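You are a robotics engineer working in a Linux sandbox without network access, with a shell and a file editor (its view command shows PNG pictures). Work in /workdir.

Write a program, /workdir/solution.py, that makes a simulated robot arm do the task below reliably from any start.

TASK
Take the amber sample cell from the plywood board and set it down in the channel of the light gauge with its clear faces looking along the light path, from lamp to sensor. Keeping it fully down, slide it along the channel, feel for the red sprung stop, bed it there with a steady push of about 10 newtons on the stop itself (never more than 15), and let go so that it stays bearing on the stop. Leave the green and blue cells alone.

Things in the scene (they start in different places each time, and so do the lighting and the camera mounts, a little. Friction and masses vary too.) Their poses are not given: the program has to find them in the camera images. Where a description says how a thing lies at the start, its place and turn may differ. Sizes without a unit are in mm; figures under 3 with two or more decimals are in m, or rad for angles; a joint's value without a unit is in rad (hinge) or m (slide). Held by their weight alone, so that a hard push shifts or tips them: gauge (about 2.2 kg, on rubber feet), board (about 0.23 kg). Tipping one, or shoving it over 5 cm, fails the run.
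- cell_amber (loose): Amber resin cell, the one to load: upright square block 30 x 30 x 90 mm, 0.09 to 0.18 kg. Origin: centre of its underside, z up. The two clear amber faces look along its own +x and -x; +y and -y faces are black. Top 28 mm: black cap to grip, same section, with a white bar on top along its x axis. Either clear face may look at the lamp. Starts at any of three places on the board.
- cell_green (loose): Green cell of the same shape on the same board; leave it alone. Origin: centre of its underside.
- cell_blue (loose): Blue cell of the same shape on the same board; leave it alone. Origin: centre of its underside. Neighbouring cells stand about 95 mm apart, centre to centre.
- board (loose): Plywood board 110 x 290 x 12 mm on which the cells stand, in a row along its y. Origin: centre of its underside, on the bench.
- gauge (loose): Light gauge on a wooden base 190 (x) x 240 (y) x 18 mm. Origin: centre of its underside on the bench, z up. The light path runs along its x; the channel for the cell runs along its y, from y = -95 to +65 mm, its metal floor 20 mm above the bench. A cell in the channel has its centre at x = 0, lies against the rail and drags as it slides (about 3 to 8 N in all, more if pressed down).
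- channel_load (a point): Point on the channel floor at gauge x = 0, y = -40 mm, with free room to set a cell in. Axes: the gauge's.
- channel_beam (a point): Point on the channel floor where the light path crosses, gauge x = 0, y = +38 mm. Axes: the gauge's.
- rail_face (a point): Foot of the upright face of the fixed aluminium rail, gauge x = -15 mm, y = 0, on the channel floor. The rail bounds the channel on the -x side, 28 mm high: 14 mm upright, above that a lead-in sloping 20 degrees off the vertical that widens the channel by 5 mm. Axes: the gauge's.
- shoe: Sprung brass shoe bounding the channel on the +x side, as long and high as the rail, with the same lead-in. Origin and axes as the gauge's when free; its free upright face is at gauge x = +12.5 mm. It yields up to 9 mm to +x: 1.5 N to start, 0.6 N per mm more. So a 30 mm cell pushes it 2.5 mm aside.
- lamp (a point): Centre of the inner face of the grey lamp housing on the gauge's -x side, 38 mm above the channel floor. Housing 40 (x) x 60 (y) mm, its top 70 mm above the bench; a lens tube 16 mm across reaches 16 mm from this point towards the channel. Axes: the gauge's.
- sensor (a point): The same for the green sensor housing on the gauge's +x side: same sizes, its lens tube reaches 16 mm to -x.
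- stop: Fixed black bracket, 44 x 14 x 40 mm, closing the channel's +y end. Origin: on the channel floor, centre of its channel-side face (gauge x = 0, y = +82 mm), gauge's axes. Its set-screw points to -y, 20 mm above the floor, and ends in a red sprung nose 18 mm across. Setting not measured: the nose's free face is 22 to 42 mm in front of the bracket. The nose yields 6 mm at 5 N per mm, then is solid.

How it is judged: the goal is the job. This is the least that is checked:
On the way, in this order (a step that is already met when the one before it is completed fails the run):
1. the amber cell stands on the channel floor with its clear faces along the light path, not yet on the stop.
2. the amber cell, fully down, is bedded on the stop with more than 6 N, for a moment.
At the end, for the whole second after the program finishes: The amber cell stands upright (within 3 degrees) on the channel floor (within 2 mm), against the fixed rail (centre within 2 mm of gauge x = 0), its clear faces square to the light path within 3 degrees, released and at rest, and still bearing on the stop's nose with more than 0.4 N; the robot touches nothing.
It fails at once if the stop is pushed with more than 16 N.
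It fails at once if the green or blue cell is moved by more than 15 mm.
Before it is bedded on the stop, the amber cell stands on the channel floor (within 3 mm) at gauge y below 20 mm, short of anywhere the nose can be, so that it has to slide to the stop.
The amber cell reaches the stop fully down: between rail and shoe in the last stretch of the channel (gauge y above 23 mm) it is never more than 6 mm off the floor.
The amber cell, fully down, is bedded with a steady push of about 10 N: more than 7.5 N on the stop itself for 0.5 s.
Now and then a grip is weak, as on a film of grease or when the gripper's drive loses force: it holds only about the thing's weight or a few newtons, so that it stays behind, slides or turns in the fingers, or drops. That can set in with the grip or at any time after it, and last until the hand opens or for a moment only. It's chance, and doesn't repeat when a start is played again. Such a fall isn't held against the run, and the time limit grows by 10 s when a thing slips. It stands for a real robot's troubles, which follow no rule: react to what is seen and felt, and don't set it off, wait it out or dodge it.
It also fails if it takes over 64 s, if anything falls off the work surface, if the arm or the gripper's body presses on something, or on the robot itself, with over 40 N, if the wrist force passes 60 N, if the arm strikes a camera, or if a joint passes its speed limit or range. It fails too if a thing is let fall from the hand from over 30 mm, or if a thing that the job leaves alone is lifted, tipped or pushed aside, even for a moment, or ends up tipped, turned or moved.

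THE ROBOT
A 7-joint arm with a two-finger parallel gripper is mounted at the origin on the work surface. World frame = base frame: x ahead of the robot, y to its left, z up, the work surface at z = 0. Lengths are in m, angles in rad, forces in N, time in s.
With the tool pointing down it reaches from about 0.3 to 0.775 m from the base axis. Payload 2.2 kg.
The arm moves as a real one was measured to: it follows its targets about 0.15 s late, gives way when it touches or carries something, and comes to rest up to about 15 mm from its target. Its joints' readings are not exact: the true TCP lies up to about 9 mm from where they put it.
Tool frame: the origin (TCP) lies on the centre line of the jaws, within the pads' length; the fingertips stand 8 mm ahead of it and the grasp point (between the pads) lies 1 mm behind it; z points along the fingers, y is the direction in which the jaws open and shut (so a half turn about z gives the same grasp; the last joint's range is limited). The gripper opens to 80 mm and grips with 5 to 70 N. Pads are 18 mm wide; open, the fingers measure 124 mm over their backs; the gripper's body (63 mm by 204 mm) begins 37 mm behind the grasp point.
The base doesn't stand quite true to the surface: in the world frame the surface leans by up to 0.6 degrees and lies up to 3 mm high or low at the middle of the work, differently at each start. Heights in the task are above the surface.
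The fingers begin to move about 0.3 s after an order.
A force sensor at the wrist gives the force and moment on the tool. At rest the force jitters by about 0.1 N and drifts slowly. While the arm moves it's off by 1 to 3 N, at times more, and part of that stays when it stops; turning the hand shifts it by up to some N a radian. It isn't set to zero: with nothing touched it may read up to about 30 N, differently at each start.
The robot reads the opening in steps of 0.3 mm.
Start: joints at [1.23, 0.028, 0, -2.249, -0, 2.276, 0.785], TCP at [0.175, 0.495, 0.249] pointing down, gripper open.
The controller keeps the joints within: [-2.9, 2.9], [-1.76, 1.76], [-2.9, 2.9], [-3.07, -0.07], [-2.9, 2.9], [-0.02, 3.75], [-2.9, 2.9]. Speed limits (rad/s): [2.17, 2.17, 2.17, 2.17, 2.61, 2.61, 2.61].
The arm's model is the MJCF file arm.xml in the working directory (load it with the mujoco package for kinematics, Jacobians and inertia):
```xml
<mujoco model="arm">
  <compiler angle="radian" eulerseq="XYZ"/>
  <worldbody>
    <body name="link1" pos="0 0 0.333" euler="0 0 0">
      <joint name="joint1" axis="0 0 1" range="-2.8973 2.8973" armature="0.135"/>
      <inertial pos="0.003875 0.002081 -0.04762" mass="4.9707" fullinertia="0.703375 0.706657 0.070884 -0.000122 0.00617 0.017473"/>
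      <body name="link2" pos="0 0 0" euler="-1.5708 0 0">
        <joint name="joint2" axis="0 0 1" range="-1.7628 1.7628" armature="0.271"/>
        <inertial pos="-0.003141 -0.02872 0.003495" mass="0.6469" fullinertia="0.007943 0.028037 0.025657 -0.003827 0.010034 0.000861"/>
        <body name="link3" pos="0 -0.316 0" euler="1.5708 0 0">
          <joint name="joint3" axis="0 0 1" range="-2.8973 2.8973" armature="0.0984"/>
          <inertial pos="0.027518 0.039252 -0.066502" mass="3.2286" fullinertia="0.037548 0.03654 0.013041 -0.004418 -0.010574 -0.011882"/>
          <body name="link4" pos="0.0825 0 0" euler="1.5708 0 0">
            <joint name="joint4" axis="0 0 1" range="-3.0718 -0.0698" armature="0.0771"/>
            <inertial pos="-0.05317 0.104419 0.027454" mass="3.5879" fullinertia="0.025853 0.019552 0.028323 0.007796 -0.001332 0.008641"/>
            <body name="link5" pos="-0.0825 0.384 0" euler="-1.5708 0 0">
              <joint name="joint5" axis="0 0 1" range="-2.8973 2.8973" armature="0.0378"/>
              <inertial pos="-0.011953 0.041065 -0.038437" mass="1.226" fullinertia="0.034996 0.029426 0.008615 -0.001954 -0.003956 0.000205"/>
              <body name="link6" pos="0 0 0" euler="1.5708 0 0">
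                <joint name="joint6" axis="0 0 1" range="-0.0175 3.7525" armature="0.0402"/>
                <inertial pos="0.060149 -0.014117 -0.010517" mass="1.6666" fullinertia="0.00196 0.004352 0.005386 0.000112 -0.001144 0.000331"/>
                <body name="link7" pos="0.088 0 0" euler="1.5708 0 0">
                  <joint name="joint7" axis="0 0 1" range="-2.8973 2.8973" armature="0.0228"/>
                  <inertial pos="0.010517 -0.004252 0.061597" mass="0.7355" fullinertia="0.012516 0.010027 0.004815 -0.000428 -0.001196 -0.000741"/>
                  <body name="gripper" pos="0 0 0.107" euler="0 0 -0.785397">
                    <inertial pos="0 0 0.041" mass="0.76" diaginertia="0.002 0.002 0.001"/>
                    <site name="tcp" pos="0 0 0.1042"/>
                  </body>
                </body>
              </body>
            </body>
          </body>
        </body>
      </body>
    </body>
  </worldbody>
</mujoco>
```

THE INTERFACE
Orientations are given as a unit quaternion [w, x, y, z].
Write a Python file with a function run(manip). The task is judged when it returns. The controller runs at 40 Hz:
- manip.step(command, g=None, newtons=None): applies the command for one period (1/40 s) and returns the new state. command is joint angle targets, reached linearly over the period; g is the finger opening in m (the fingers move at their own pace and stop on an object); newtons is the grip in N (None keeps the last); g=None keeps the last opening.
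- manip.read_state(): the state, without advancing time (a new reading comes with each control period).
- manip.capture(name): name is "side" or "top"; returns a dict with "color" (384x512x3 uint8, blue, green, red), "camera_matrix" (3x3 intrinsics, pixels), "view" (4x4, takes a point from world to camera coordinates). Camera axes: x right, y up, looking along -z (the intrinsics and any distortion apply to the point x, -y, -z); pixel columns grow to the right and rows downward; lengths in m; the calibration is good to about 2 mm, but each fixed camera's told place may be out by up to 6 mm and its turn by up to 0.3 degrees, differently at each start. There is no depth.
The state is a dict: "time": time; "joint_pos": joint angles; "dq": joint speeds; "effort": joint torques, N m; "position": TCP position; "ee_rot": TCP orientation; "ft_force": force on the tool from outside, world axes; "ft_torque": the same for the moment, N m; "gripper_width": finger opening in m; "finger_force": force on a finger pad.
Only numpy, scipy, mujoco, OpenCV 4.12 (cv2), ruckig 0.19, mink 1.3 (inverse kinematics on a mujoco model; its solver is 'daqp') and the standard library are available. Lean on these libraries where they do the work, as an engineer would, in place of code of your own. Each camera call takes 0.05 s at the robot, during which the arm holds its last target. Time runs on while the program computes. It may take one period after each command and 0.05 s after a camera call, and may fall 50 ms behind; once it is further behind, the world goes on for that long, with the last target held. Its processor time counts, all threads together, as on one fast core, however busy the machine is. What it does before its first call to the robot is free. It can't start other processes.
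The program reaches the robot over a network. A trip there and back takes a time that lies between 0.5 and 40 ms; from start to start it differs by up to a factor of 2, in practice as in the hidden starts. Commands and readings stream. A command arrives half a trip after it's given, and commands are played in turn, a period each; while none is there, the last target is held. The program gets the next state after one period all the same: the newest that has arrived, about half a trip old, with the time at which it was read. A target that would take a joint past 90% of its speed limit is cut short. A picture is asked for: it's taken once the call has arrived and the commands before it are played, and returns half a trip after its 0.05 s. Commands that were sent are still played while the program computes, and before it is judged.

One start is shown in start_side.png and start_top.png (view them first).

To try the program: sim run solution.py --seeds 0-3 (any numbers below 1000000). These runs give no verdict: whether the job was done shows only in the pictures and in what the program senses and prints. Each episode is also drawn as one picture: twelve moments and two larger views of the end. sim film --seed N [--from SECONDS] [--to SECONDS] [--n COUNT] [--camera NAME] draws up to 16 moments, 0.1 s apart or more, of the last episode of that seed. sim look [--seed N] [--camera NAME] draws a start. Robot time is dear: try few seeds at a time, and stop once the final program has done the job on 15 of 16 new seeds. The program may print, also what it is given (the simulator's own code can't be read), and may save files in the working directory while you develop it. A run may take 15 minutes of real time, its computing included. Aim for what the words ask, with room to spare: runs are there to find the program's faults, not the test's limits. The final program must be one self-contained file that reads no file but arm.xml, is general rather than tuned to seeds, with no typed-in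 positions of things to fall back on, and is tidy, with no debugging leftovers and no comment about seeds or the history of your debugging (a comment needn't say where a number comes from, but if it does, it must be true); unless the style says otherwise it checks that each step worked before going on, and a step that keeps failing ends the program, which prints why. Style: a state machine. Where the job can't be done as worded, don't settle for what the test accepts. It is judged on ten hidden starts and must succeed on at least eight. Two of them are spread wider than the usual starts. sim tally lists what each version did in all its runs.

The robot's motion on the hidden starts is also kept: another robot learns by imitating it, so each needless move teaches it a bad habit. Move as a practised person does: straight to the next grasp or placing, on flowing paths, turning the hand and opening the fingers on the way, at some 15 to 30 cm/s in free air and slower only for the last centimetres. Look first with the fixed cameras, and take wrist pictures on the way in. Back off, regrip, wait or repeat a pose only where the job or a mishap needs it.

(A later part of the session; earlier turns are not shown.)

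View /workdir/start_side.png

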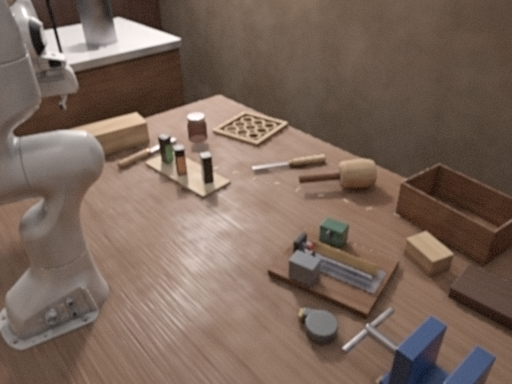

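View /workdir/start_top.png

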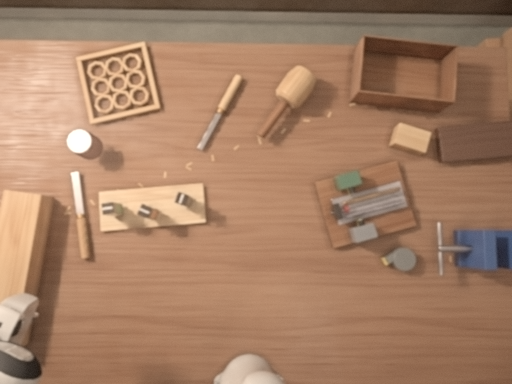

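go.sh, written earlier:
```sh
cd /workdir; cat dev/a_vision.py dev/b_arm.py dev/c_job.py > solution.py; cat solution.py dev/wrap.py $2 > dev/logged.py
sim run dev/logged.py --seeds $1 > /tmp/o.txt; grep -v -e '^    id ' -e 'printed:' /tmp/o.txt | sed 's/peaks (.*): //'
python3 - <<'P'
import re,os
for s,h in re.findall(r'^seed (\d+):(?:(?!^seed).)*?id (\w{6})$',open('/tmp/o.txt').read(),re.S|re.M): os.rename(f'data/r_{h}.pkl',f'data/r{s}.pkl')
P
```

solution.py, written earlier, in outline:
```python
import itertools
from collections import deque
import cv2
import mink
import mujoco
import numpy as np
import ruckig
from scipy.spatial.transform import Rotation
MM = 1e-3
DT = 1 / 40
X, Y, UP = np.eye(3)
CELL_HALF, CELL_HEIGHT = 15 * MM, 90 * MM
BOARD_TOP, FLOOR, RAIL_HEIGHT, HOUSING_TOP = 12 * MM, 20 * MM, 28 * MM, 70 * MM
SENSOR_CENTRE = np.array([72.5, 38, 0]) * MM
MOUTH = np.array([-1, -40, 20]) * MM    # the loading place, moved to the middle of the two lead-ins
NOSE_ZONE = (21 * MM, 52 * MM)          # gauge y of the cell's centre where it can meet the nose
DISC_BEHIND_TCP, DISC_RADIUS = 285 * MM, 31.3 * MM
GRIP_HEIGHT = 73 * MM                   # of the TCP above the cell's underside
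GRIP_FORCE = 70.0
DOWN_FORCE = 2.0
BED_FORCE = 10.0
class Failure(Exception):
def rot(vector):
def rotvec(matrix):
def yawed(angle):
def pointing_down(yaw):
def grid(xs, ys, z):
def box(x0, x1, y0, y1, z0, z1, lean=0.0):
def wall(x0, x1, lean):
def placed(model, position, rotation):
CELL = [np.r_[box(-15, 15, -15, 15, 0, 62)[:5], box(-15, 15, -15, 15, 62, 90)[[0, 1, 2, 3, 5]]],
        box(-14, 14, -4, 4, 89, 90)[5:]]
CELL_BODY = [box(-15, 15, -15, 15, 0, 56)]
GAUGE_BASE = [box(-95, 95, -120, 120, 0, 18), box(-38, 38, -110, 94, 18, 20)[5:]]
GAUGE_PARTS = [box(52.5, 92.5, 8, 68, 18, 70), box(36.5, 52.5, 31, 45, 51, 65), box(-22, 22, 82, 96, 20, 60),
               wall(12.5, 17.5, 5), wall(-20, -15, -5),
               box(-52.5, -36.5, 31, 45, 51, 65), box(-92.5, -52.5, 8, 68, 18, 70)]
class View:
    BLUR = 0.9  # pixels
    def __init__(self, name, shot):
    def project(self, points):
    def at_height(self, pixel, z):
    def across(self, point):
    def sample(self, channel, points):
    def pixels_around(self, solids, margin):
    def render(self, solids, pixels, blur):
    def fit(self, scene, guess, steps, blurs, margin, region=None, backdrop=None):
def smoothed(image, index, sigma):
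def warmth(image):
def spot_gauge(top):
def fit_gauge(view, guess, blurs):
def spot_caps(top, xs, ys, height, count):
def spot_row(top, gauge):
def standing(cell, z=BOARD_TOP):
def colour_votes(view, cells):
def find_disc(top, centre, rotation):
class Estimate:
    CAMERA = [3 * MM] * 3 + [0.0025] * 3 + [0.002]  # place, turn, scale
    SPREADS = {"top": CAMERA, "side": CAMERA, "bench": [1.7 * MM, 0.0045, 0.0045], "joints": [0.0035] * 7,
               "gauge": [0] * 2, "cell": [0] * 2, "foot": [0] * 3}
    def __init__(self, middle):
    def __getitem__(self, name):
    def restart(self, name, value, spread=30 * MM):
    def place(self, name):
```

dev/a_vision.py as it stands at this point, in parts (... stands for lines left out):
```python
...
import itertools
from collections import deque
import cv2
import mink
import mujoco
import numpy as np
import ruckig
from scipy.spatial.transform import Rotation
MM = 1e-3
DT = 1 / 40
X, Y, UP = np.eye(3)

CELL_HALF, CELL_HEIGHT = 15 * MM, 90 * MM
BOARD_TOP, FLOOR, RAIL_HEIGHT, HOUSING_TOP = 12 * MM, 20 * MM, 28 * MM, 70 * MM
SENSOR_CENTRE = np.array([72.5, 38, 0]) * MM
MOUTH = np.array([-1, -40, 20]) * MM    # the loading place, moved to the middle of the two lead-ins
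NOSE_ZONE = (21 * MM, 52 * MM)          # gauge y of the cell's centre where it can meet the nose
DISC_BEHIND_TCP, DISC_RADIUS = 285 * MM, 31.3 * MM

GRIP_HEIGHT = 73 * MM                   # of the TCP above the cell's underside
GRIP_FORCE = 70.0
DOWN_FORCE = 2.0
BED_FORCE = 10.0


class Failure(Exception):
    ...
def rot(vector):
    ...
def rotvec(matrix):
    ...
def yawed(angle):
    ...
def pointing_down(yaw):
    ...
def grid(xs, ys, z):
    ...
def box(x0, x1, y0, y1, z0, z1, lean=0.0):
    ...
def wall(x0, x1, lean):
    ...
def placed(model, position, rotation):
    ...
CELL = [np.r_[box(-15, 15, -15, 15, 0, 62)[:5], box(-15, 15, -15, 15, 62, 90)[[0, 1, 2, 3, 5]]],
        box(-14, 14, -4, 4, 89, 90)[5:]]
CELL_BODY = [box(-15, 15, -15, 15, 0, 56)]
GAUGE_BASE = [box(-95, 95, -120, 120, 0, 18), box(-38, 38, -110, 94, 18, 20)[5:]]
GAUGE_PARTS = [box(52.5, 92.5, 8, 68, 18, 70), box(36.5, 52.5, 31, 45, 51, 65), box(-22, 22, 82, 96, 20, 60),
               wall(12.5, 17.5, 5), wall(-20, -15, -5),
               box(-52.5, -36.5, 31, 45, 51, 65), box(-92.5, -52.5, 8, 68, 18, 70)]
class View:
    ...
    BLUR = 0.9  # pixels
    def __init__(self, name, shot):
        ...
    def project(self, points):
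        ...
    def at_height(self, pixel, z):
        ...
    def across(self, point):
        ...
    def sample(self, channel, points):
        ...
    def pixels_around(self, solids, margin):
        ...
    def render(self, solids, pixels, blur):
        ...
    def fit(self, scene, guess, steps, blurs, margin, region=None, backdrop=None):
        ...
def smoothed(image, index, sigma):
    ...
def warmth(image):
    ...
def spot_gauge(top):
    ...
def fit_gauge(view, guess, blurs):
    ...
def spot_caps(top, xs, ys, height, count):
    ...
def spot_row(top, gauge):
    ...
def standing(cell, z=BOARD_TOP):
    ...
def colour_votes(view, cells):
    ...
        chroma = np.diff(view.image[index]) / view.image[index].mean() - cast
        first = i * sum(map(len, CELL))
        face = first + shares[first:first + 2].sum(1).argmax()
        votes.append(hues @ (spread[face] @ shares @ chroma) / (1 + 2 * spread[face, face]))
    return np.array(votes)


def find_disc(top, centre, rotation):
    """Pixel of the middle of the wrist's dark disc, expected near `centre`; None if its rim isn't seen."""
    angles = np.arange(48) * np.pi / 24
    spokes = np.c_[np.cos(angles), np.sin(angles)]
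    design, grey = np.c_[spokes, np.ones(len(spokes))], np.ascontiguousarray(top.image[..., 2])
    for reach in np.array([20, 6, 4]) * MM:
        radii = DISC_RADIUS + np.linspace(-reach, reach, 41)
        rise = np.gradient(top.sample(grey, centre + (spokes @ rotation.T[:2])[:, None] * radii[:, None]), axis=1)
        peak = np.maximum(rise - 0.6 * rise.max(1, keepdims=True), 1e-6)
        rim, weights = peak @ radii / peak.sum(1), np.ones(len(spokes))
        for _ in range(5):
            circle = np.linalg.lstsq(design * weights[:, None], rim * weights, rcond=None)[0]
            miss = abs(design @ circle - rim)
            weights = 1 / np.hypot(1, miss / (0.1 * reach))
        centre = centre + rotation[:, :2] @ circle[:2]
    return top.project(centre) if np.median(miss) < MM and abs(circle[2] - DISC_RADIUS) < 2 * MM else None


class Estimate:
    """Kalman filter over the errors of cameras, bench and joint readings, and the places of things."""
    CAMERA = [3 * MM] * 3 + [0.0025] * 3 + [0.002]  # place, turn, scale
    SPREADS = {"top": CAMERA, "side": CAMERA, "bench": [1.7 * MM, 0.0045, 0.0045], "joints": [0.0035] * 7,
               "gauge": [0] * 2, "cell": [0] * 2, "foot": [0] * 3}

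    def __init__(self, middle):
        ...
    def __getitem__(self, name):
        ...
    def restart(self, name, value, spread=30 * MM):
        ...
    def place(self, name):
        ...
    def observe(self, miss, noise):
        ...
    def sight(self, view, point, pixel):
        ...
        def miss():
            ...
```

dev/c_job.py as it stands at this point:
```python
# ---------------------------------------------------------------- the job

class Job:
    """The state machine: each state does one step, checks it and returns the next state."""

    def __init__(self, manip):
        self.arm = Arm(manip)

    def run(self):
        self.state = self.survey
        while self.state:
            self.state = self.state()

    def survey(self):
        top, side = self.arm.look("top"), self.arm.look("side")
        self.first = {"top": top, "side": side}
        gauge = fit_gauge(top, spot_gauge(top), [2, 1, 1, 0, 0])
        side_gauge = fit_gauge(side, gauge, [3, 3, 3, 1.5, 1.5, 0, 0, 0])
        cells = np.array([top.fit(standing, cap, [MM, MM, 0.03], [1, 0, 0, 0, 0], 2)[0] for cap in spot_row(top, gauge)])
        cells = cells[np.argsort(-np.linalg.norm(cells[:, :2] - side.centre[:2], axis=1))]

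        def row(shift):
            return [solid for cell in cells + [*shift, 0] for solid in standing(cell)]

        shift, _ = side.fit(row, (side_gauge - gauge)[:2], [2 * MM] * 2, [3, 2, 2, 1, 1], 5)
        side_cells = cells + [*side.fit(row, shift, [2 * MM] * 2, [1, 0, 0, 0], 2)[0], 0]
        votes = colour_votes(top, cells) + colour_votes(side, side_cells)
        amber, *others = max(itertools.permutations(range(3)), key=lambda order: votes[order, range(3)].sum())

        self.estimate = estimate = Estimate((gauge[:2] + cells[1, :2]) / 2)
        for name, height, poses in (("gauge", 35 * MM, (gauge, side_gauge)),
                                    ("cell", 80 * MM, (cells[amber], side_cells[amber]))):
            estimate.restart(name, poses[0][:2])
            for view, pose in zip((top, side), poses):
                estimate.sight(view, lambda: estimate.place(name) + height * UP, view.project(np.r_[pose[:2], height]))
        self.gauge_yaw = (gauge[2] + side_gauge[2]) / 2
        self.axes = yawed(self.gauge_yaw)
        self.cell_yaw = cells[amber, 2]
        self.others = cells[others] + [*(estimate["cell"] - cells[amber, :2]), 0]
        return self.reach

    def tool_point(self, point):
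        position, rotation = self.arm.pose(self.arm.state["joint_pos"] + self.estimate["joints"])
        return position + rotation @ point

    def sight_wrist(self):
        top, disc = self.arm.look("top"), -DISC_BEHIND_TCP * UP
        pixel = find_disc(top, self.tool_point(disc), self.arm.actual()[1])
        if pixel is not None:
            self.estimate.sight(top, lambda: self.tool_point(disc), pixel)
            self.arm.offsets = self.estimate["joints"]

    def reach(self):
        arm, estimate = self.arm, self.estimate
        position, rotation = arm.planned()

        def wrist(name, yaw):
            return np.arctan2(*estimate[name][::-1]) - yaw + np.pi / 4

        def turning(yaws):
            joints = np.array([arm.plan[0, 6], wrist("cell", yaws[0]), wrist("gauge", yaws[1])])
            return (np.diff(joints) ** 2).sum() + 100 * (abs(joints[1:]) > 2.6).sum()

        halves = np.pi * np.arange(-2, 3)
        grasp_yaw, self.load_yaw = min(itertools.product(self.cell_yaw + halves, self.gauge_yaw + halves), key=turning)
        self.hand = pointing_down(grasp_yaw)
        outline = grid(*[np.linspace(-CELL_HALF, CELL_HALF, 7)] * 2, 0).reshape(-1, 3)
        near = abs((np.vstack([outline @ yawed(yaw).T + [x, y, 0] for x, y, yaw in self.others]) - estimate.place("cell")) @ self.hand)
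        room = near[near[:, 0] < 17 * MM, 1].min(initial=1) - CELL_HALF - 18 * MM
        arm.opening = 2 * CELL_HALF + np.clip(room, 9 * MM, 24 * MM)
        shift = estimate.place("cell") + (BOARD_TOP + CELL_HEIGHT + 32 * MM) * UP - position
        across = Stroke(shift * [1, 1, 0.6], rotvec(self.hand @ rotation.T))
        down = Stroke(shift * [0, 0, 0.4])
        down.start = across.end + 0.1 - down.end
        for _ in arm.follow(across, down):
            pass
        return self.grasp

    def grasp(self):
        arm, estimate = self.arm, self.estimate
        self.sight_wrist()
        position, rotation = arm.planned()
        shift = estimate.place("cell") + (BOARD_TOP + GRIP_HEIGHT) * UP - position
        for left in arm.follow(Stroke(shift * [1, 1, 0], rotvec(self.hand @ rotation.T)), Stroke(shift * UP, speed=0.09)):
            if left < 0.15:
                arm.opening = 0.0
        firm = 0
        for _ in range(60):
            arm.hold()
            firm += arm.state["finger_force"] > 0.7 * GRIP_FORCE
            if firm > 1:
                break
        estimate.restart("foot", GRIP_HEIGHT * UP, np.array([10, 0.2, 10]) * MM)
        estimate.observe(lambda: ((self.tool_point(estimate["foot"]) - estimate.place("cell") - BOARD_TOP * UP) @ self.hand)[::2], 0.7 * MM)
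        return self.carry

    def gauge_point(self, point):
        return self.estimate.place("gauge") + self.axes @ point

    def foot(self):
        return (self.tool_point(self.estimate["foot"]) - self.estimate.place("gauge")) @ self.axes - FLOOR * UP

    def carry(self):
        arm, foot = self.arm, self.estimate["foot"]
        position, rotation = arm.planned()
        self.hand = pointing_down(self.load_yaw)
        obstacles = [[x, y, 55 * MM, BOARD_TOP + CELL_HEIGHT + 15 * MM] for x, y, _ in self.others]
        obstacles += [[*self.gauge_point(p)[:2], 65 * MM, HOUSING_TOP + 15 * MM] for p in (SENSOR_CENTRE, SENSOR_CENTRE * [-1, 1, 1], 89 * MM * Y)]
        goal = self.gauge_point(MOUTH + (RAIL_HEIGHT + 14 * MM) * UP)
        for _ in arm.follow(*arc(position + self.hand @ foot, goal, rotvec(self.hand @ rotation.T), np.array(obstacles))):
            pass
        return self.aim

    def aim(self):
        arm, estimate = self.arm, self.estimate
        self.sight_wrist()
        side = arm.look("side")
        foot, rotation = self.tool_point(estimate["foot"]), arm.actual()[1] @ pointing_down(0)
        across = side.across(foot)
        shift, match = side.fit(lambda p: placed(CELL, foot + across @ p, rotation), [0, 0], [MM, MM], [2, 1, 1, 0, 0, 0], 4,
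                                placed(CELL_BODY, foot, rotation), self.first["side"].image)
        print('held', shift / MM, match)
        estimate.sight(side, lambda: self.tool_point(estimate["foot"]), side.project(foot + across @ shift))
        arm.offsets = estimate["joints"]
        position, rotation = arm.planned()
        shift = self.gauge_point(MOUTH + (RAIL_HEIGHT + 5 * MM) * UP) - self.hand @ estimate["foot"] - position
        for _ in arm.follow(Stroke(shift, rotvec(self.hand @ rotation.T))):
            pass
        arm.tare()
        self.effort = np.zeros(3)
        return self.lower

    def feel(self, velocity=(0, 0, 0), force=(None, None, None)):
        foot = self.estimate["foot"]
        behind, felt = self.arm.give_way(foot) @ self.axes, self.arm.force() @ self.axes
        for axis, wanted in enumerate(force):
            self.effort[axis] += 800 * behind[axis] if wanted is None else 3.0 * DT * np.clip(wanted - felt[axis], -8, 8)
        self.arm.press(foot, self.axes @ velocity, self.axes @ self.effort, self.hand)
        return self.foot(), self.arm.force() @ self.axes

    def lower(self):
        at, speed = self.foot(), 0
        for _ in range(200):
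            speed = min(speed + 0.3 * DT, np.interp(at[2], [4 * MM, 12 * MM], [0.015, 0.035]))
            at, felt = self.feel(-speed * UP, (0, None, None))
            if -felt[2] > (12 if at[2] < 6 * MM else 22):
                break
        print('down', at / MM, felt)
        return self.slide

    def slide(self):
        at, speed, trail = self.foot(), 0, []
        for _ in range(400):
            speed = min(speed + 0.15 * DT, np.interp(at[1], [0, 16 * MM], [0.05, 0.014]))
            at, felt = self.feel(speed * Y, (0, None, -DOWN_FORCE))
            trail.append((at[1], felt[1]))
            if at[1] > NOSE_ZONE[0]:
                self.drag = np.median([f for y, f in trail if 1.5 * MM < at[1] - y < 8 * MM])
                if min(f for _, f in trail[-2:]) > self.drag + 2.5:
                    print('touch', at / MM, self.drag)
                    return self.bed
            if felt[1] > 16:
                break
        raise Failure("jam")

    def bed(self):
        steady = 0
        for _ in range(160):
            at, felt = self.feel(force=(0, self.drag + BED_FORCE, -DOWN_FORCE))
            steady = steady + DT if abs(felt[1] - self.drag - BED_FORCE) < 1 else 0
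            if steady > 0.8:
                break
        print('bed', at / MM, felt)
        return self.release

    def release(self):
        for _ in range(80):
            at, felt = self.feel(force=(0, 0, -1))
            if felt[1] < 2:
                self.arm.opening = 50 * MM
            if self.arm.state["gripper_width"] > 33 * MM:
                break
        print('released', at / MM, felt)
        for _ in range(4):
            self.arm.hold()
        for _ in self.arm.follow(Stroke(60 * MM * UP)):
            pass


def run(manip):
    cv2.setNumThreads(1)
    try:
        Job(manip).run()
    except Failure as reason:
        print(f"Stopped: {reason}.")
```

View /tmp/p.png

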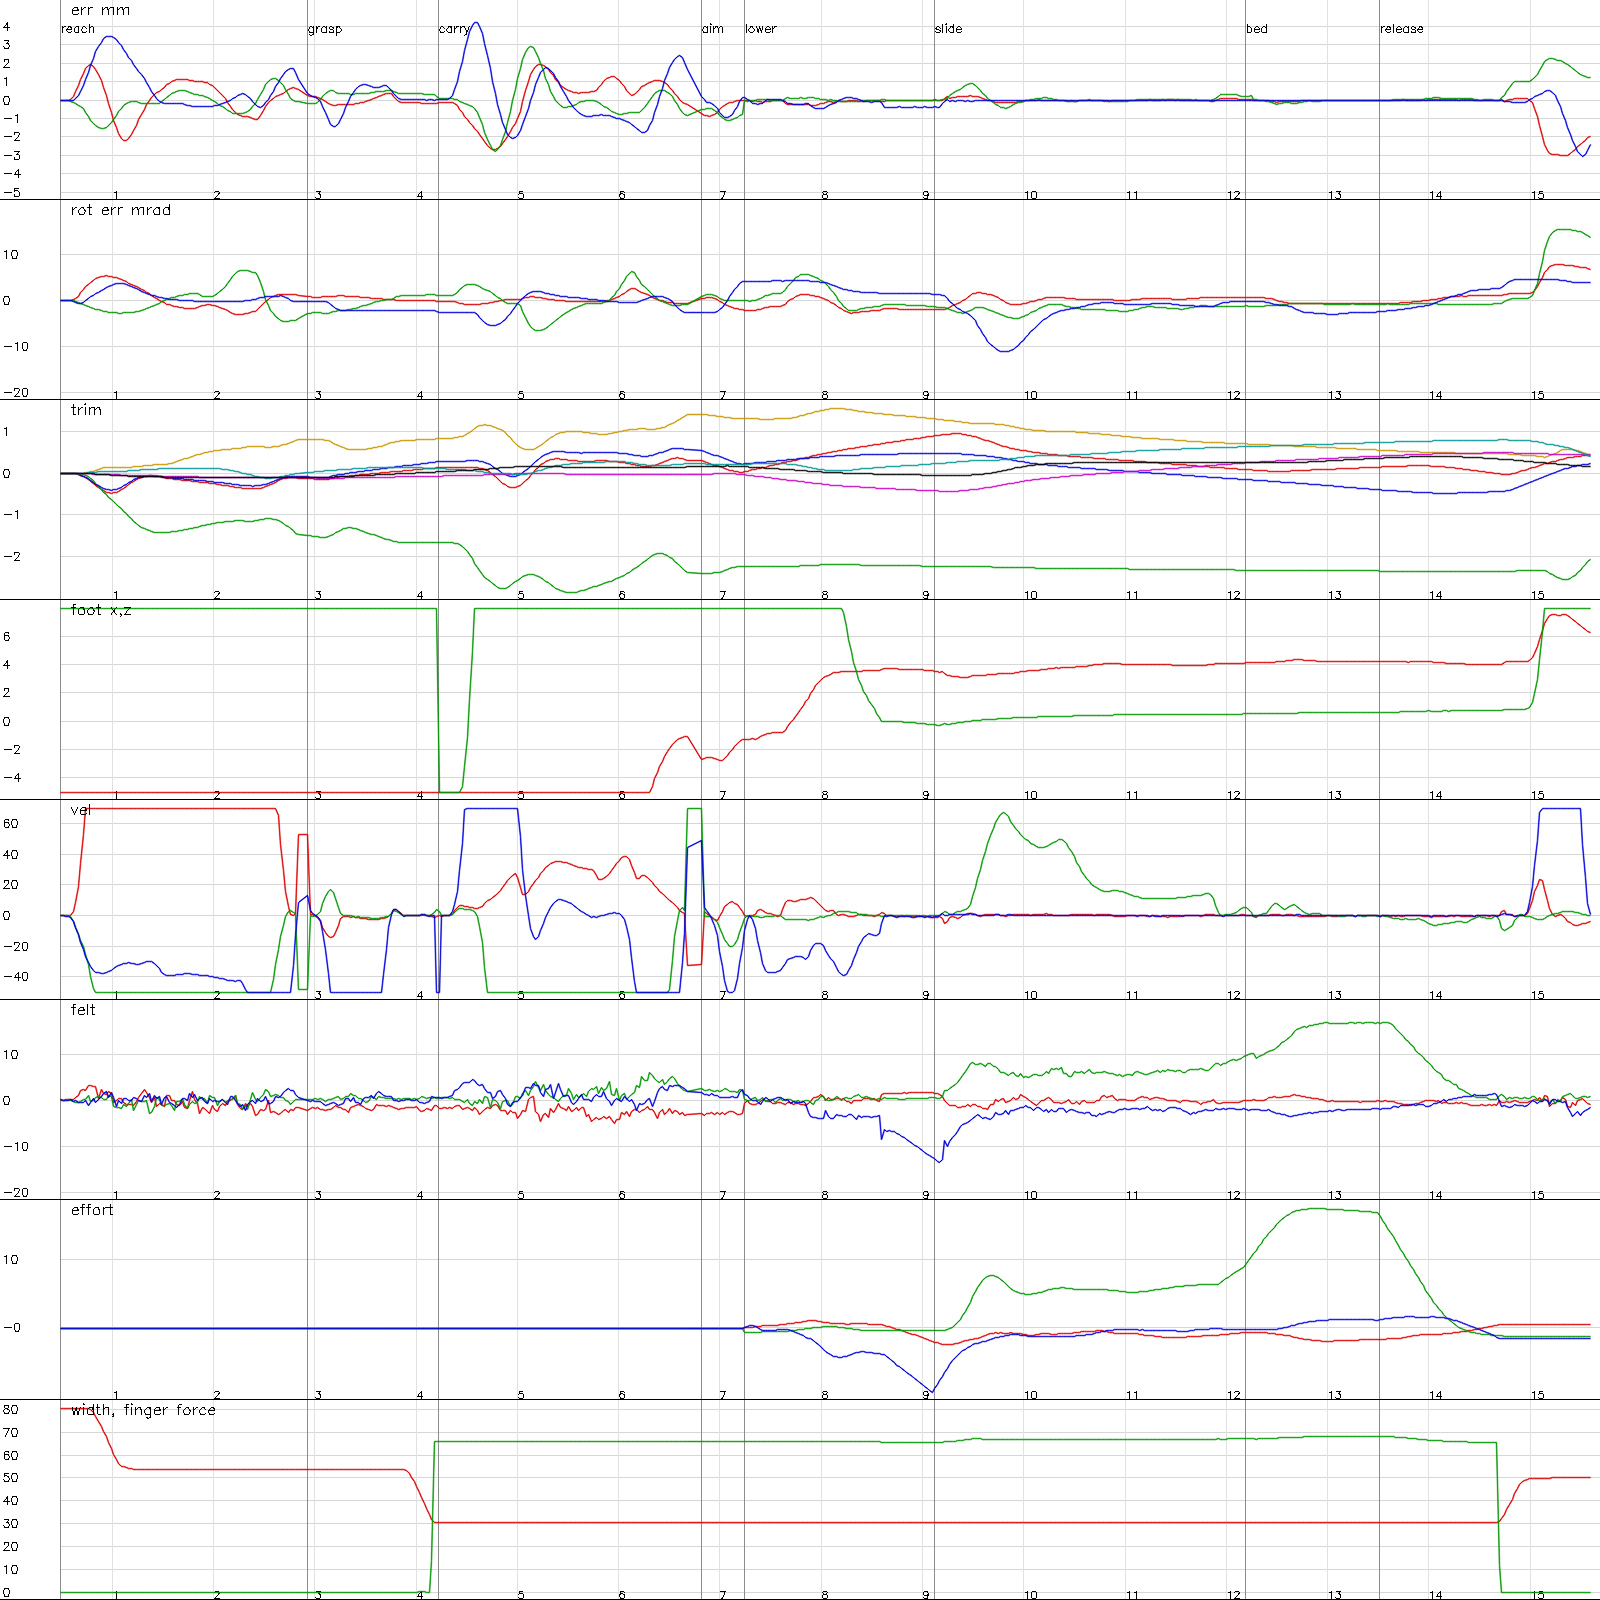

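```bash
cd /workdir; cat > dev/disc.py <<'E'
import sys,pickle;sys.path[:0]=['dev','.']
from solution import *
np.set_printoptions(precision=1,suppress=True,linewidth=200)
rows=[]
for sd in sys.argv[1:]:
    L,S,E=pickle.load(open(f'data/r{sd}.pkl','rb'));print(sd,{k:v*1e3 for k,v in E.items()});r=[]
    for n,sh,s,tag,i in S[2:5]+S[-1:]:
        v=View(n,sh);R=Rotation.from_quat(s['ee_rot'],scalar_first=True).as_matrix();p=s['position']
        if n=='top':
            c=p-R[:,2]*DISC_BEHIND_TCP;u=find_disc(v,c,R);pts=[v.project(c)]
            if u is None:print('none');u=pts[0]
            else:pts.append(u);print('  ',tag,s['time']-L[i-1]['time'],(p-L[i-1]['position'])*1e3,[((v.at_height(u,(p-R[:,2]*h)[2])-(p-R[:,2]*h))*1e3)[:2] for h in(.265,.275,.285,.295)])
        else:u=v.project(p+R[:,2]*.04);pts=v.project(placed(CELL,p+R@E['foot'],R@pointing_down(0))[0].reshape(-1,3))
        k=5;M=np.array([[k,0,220-k*u[0]],[0,k,240-k*u[1]]]);im=cv2.warpAffine(sh['color'],M,(440,480),flags=cv2.INTER_CUBIC)
        for q in pts:cv2.circle(im,tuple((M@[*q,1]).round().astype(int)),2,(255,0,255),-1)
        r.append(im)
    rows.append(np.hstack(r))
cv2.imwrite('/tmp/z.png',np.vstack(rows))
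E
python3 dev/disc.py 0 1
```

View /tmp/z.png

```text
0 {'top': array([ 3.5, -0.5, -2.3,  2. , -2.1, -0.9, -1.1]), 'side': array([-0.3,  1.4, -0.5, -0.2,  0.6,  0.2, -0.5]), 'bench': array([-0.3,  0.9,  5.2]), 'joints': array([-2.1,  2.2, -0.2, -2.8,  2.6, -0.8, -0. ]), 'gauge': array([ 509.4, -256.3]), 'cell': array([586.3, 177.9]), 'foot': array([-0.3, -0. , 69.6])}
   grasp 0.06669999999999998 [0.2 0.1 0.3] [array([10. ,  2.6]), array([7.2, 0.2]), array([ 4.4, -2.3]), array([ 1.6, -4.7])]
none
1 {'top': array([ 0.1,  2.1, -3.4,  6.4,  2.7, -1.1, -1.5]), 'side': array([ 3. ,  2.4, -2.9, -2.8, -0.1, -1.2, -2.3]), 'bench': array([-2. ,  0.2,  2.8]), 'joints': array([-0.5,  5.5,  2.6, -8.5,  6.3, -6.4,  0. ]), 'gauge': array([ 600.8, -260.1]), 'cell': array([591.5, 158.3]), 'foot': array([ 6.6, -0.1, 66.2])}
   grasp 0.05830000000000002 [0.2 0.  0.3] [array([0.4, 8.3]), array([-2.3,  6.3]), array([-5.1,  4.3]), array([-7.8,  2.3])]
none
```

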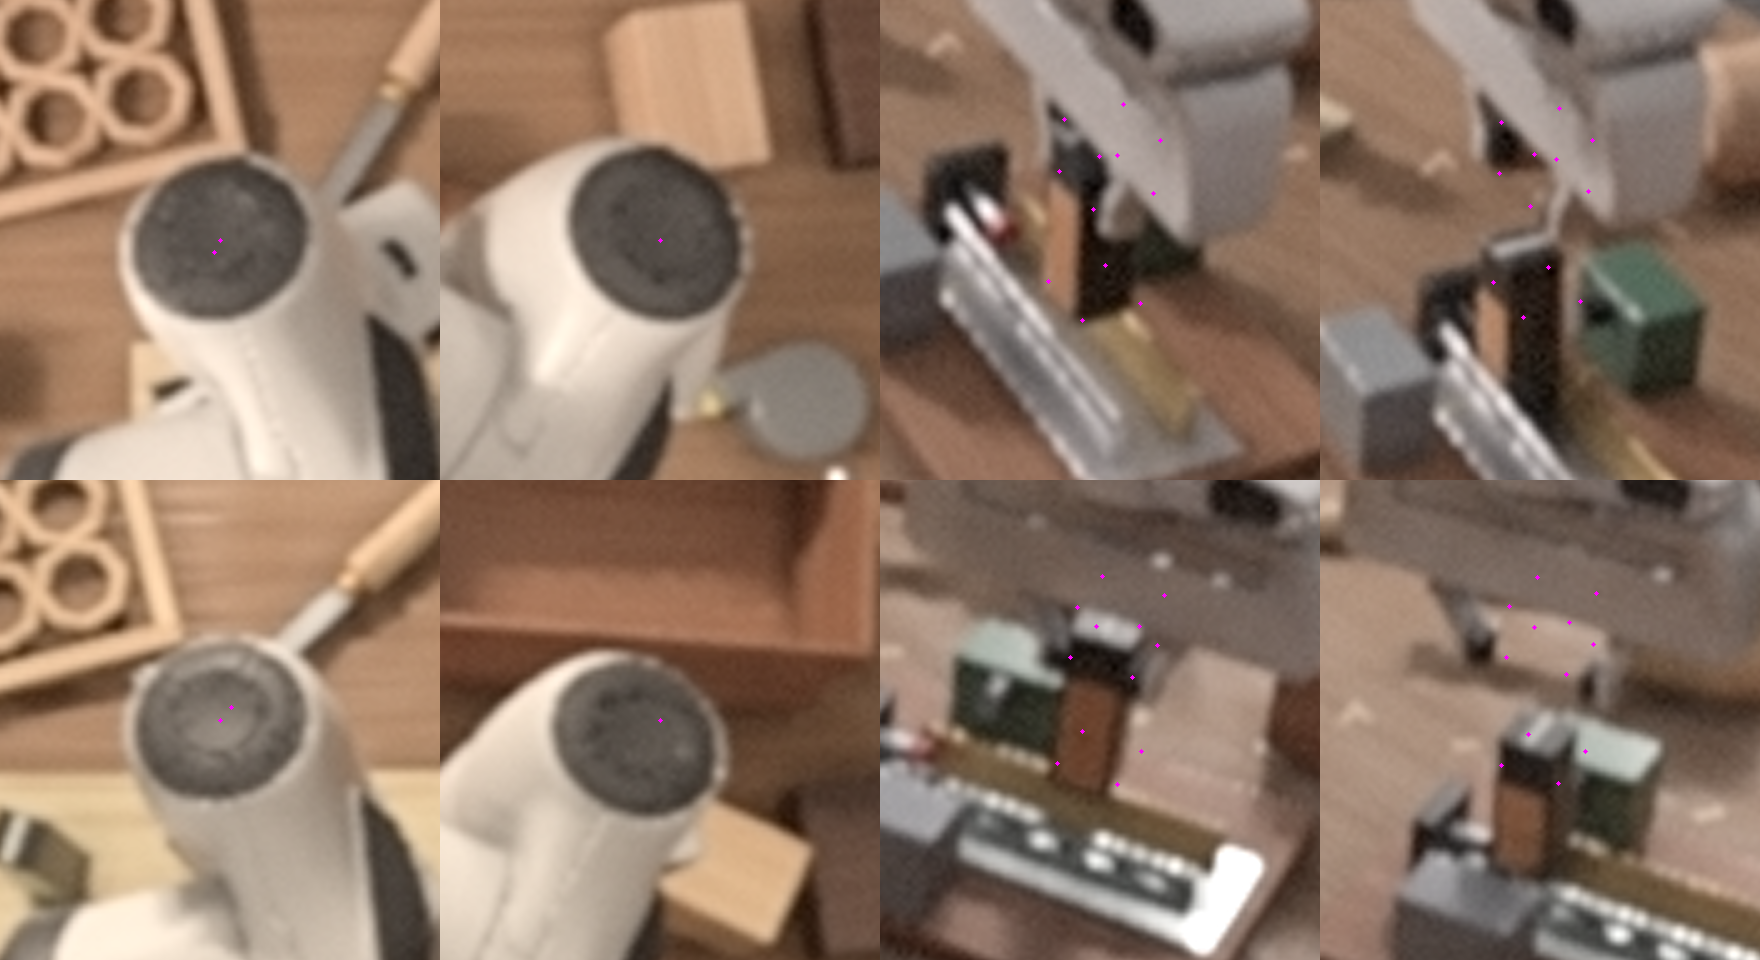

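```bash
cd /workdir; cat dev/a_vision.py dev/b_arm.py > dev/cal.py; cat >> dev/cal.py <<'E'
import pickle,hashlib
def run(manip):
    arm=Arm(manip);S=[]
    for p,w in [((.45,.3,.18),(0,0)),((.65,.2,.18),(0,0)),((.55,.1,.2),(.4,0)),((.55,.1,.2),(0,.4)),((.42,0,.17),(0,0)),((.55,0,.2),(0,-.3)),((.55,-.15,.2),(-.4,0)),((.66,-.18,.17),(0,0)),((.45,-.3,.17),(0,0))]:
        a,R=arm.planned()
        for _ in arm.follow(Stroke(p-a,rotvec(rot([*w,0])@pointing_down(0)@R.T))):pass
        for _ in range(6):arm.hold()
        S.append((manip.capture('top'),manip.read_state()))
    pickle.dump(S,open('data/cal_%s.pkl'%hashlib.md5(S[0][0]['view'].tobytes()).hexdigest()[:6],'wb'))
E
sim run dev/cal.py --seeds 4-7 | grep ran
cat > dev/cal2.py <<'E'
import sys,pickle,glob;sys.path[:0]=['dev','.']
from solution import *
from scipy.optimize import least_squares
np.set_printoptions(precision=2,suppress=True,linewidth=200)
M=mujoco.MjModel.from_xml_path('arm.xml');D=mujoco.MjData(M)
def fk(q):
    D.qpos[:]=q;D.qpos[6]=np.pi/4;mujoco.mj_kinematics(M,D);return D.site_xpos[0].copy(),D.site_xmat[0].reshape(3,3).copy()
obs=[];tiles=[];files=sorted(glob.glob('data/cal_*'))
for k,f in enumerate(files):
    r=[]
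    for sh,s in pickle.load(open(f,'rb')):
        v=View('top',sh);p,R=fk(s['joint_pos']);u=v.project(p-R[:,2]*.285);gr=np.ascontiguousarray(v.image[...,2])
        an=np.arange(48)*np.pi/24;d=np.c_[np.cos(an),np.sin(an)];A=np.c_[d,np.ones(48),np.cos(2*an),np.sin(2*an)];r0=np.full(48,17.)
        for reach in(9,4,2.5):
            rr=r0[:,None]+np.linspace(-reach,reach,41);P=(u+d[:,None]*rr[...,None]).astype(np.float32)
            g=np.gradient(np.log(cv2.remap(gr,P,None,cv2.INTER_CUBIC).clip(1)),axis=1);g=np.maximum(g-.6*g.max(1,keepdims=True),1e-9);e=(g*rr).sum(1)/g.sum(1);w=np.ones(48)
            for _ in range(6):x=np.linalg.lstsq(A*w[:,None],e*w,rcond=None)[0];m=abs(A@x-e);w=1/np.hypot(1,m/(.1*reach))
            pts=(u+d*e[:,None])[m<.6];u=u+x[:2];r0=A[:,2:]@x[2:]
        if len(pts)>36:obs.append((k,v,s['joint_pos'],pts))
        Mx=np.array([[4,0,100-4*u[0]],[0,4,100-4*u[1]]]);im=cv2.warpAffine(sh['color'],Mx,(200,200),flags=cv2.INTER_CUBIC)
        for q in pts:cv2.circle(im,tuple((Mx@[*q,1]).round().astype(int)),1,(255,0,255),-1)
        r.append(im)
    tiles.append(np.hstack(r))
cv2.imwrite('/tmp/z.png',np.vstack(tiles))
sp=np.array(Estimate.CAMERA+[.0035]*7)
def res(x,det=False):
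    out=[]
    for k,v,q,pts in obs:
        e=x[7+14*k:21+14*k]*sp;p,R=fk(q+e[7:]);c=p+R@x[:3]*MM;B=R@rot([x[3],x[4],0])
        c=v.centre+e[:3]+rot(e[3:6])@(c-v.centre);B=rot(e[3:6])@B
        H=v.matrix@np.r_[np.c_[B[:,:2],c],[[0,0,1]]];h=np.linalg.solve(H,np.c_[(pts-v.middle)/(1+e[6])+v.middle,np.ones(len(pts))].T);xy=h[:2]/h[2]/MM
        r=(np.hypot(xy[0]/x[5],xy[1]/x[6])-1)*32;a=np.arctan2(xy[1],xy[0]);out.append(np.linalg.lstsq(np.c_[np.cos(a),np.sin(a),a*0+1,np.cos(2*a),np.sin(2*a)],r,rcond=None)[0])
    return np.array(out) if det else np.r_[np.ravel(out)/.25,x[7:]]
r=least_squares(res,np.r_[0,0,-285,0,0,32,32,np.zeros(14*len(files))]);print(len(obs),r.x[:7],r.x[4],np.sqrt(np.diag(np.linalg.inv(r.jac.T@r.jac)))[:7]);print(r.x[7:].reshape(-1,14));print(res(r.x,True).std(0))
E
python3 dev/cal2.py
```

View /tmp/z.png

```text
seed 4: ran (13.47 s)
seed 5: ran (13.47 s)
seed 6: ran (13.47 s)
seed 7: ran (13.42 s)
32 [   1.03    2.67 -281.56    0.03   -0.27   34.24   32.27] -0.2705400728230004 [0.44 0.27 0.38 0.   0.01 0.15 0.06]
[[-0.59  0.67 -0.96 -0.1   0.84 -0.91 -0.48 -1.    0.8   1.06 -1.    0.09 -0.65  0.  ]
 [-0.02  1.   -0.99 -0.47  0.34 -0.75 -0.51 -0.62  0.5   0.61 -0.59 -0.03  0.43  0.  ]
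 [-0.81 -0.31 -0.56 -0.69  0.09  0.33 -0.19  0.33 -0.04  0.92 -1.01 -0.26 -0.29  0.  ]
 [-0.47  0.38 -0.34 -1.44  0.31  0.3  -0.16  0.6  -0.28  0.96 -0.6   0.18  0.51  0.  ]]
[0.09 0.12 0.16 0.12 0.13]
```

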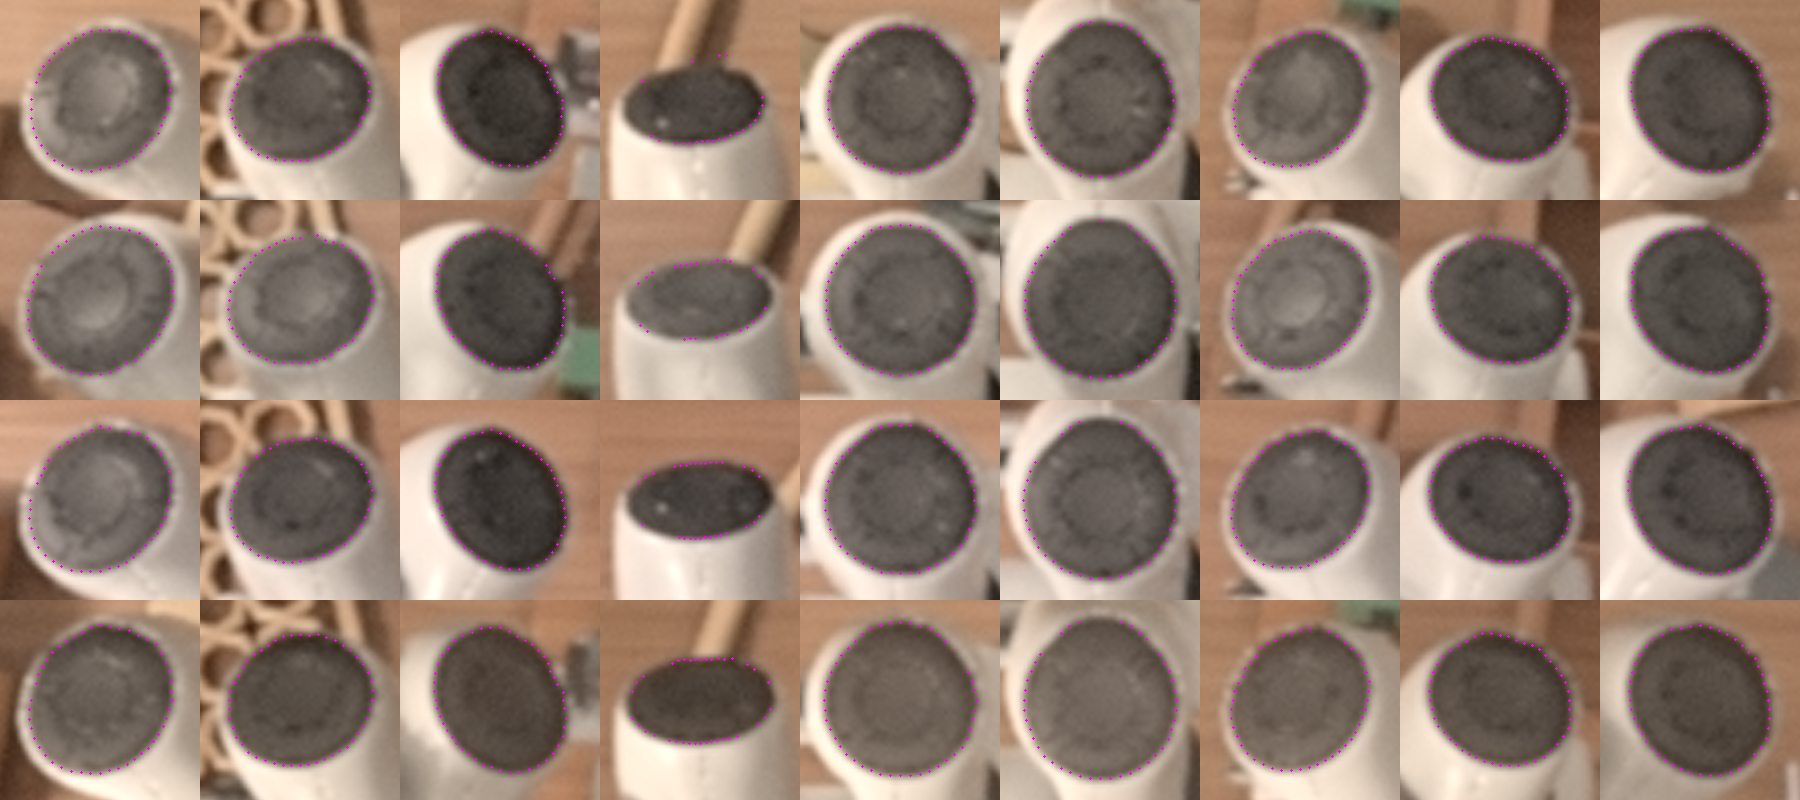

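```bash
cd /workdir; sed -i 's|np.ravel(out)/.25,x\[7:\]|np.ravel(out)/.3,x[7:],x[1]/.3|' dev/cal2.py; python3 dev/cal2.py
python3 - <<'E'
import re
s=open('dev/a_vision.py').read()
s=s.replace("DISC_BEHIND_TCP, DISC_RADIUS = 285 * MM, 31.3 * MM\n","""
# The oval disc on top of the wrist, measured from pictures, in the tool frame with the last joint at pi / 4.
DISC_CENTRE, DISC_RADII, DISC_TILT = np.array([1, 1, -281.5]) * MM, np.array([34.2, 32.3]) * MM, -0.27
""")
a=s.index("def find_disc");b=s.index("class Estimate")
s=s[:a]+'''def find_disc(top, centre, rotation):
    """Pixel of the middle of the wrist's dark disc, expected near `centre`; None if its rim isn't seen."""
    angles = np.arange(48) * np.pi / 24
    spokes = np.c_[np.cos(angles), np.sin(angles)]
    plane = (rotation[:, :2] * DISC_RADII).T
    design, red = np.c_[spokes, np.ones(len(spokes))], top.image[..., 2] + 1
    for reach in (0.6, 0.25, 0.15, 0.15):
        radii = 1 + np.linspace(-reach, reach, 41)
        rise = np.gradient(np.log(top.sample(red, centre + (spokes @ plane)[:, None] * radii[:, None])), axis=1)
        peak = np.maximum(rise - 0.6 * rise.max(1, keepdims=True), 1e-9)
        rim, weights = peak @ radii / peak.sum(1), np.ones(len(spokes))
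        for _ in range(5):
            circle = np.linalg.lstsq(design * weights[:, None], rim * weights, rcond=None)[0]
            miss = abs(design @ circle - rim)
            weights = 1 / np.hypot(1, miss / (0.1 * reach))
        centre = centre + circle[:2] @ plane
    return top.project(centre) if np.median(miss) < 0.03 and abs(circle[2] - 1) < 0.06 else None


'''+s[b:]
open('dev/a_vision.py','w').write(s)
s=open('dev/c_job.py').read()
a=s.index("    def sight_wrist");b=s.index("    def reach")
s=s[:a]+'''    def sight_wrist(self):
        def disc():
            joints = self.arm.state["joint_pos"] + self.estimate["joints"]
            position, rotation = self.arm.pose([*joints[:6], np.pi / 4])
            return position + rotation @ DISC_CENTRE, rotation @ rot(DISC_TILT * Y)

        top = self.arm.look("top")
        pixel = find_disc(top, *disc())
        if pixel is not None:
            self.estimate.sight(top, lambda: disc()[0], pixel)
            self.arm.offsets = self.estimate["joints"]
        else: print('no disc')

'''+s[b:]
s=s.replace("""        for _ in range(4):
            self.arm.hold()
""","""        self.arm.trim += self.axes @ self.effort @ self.arm.jacobian(self.estimate["foot"])[:3]
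""")
s=s.replace("""        print('down', at / MM, felt)
""","""        print('down', at / MM, felt)
        if at[2] > 6 * MM: raise Failure('rim')
""")
open('dev/c_job.py','w').write(s)
E
bash dev/go.sh 0-7 | grep -v drawn
```

```text
32 [   1.04    1.33 -281.51    0.02   -0.27   34.25   32.27] -0.2709065524359771 [0.49 0.21 0.43 0.   0.01 0.18 0.08]
[[-0.59  0.6  -0.98 -0.03  0.82 -0.89 -0.49 -0.99  0.76  0.66 -0.97  1.53 -0.53  0.  ]
 [-0.03  0.88 -0.98 -0.34  0.32 -0.74 -0.49 -0.65  0.47  0.28 -0.61  1.43  0.32 -0.  ]
 [-0.75 -0.38 -0.56 -0.64  0.17  0.32 -0.2   0.29 -0.07  0.62 -0.99  1.28 -0.2   0.  ]
 [-0.48  0.24 -0.33 -1.27  0.3   0.31 -0.15  0.54 -0.29  0.63 -0.61  1.49  0.42  0.  ]]
[0.2  0.14 0.16 0.12 0.13]
seed 0: ran (16.91 s, 0.28 s of it while the program computed)
  {'wrist_N': 16.34, 'joint_speed': 0.28}
    held [3.37 0.25] 0.55901396
    down [  3.04 -40.15   0.07] [  1.79   0.56 -12.11]
    touch [ 3.59 31.68  0.78] 6.504627536719267
    bed [ 3.63 34.29  0.9 ] [-0.02 16.83 -1.88]
    released [ 3.61 30.8   1.06] [-0.67  0.58 -1.51]
seed 1: ran (9.4 s, 0.29 s of it while the program computed)
  {'wrist_N': 24.29, 'joint_speed': 0.49}
    held [ 4.88 -0.06] 0.9086423
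    down [ -1.27 -39.55  27.05] [  1.88  -2.71 -22.33]
    Stopped: rim.
seed 2: ran (16.42 s, 0.28 s of it while the program computed)
  {'wrist_N': 15.69, 'joint_speed': 0.33}
    held [7.92 7.93] 0.68855107
    down [  0.1  -39.35   1.46] [  2.08  -1.6  -17.54]
    touch [ 0.62 34.11  2.05] 5.822463450199413
    bed [ 0.66 36.3   2.19] [-0.18 16.   -1.88]
    released [ 0.72 33.69  2.2 ] [ 0.02 -0.22 -1.05]
seed 3: ran (21.11 s, 0.23 s of it while the program computed)
  {'wrist_N': 12.2, 'joint_speed': 0.33}
    held [ 6.72 23.3 ] 0.43423033
    down [ 18.97 -38.32 -46.35] [  2.2   -3.41 -12.06]
    touch [  9.89  42.59 -46.1 ] 0.610124286294107
    bed [  9.62  45.76 -46.17] [-0.88 11.09 -1.43]
    released [ 17.36  29.55 -36.53] [0.76 3.62 1.05]
seed 4: ran (8.88 s, 0.23 s of it while the program computed)
  {'wrist_N': 21.83, 'joint_speed': 0.42}
    held [-1.63  3.06] 0.6443471
    down [  0.14 -41.39  28.16] [ -0.59   1.01 -22.28]
    Stopped: rim.
seed 5: ran (17.4 s, 0.28 s of it while the program computed)
  {'wrist_N': 13.5, 'joint_speed': 0.31}
    held [5.49 0.76] 0.66983914
    down [  3.48 -40.02  -2.09] [  0.84   0.24 -12.44]
    touch [ 3.39 45.78 -0.87] 3.9875570761027834
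    bed [ 2.99 48.34 -0.66] [-0.17 14.08 -1.73]
    released [ 3.31 45.01 -0.56] [ 0.62  0.52 -2.4 ]
seed 6: ran (15.38 s, 0.26 s of it while the program computed)
  {'wrist_N': 14.0, 'joint_speed': 0.3}
    held [4.48 6.78] 0.67562264
    down [ -0.12 -39.53   2.35] [  1.4   -0.8  -12.33]
    touch [-0.26 25.34  2.75] 3.784689568042759
    bed [-0.3  27.73  2.88] [-0.27 13.99 -1.72]
    released [ 0.03 25.1   3.1 ] [-0.4  -0.12 -1.42]
seed 7: ran (9.56 s, 0.28 s of it while the program computed)
  {'wrist_N': 23.43, 'joint_speed': 0.28}
    held [8.56 4.01] 0.6998209
    down [  0.41 -39.62  26.72] [  1.93  -0.65 -22.27]
    Stopped: rim.
8 run
```

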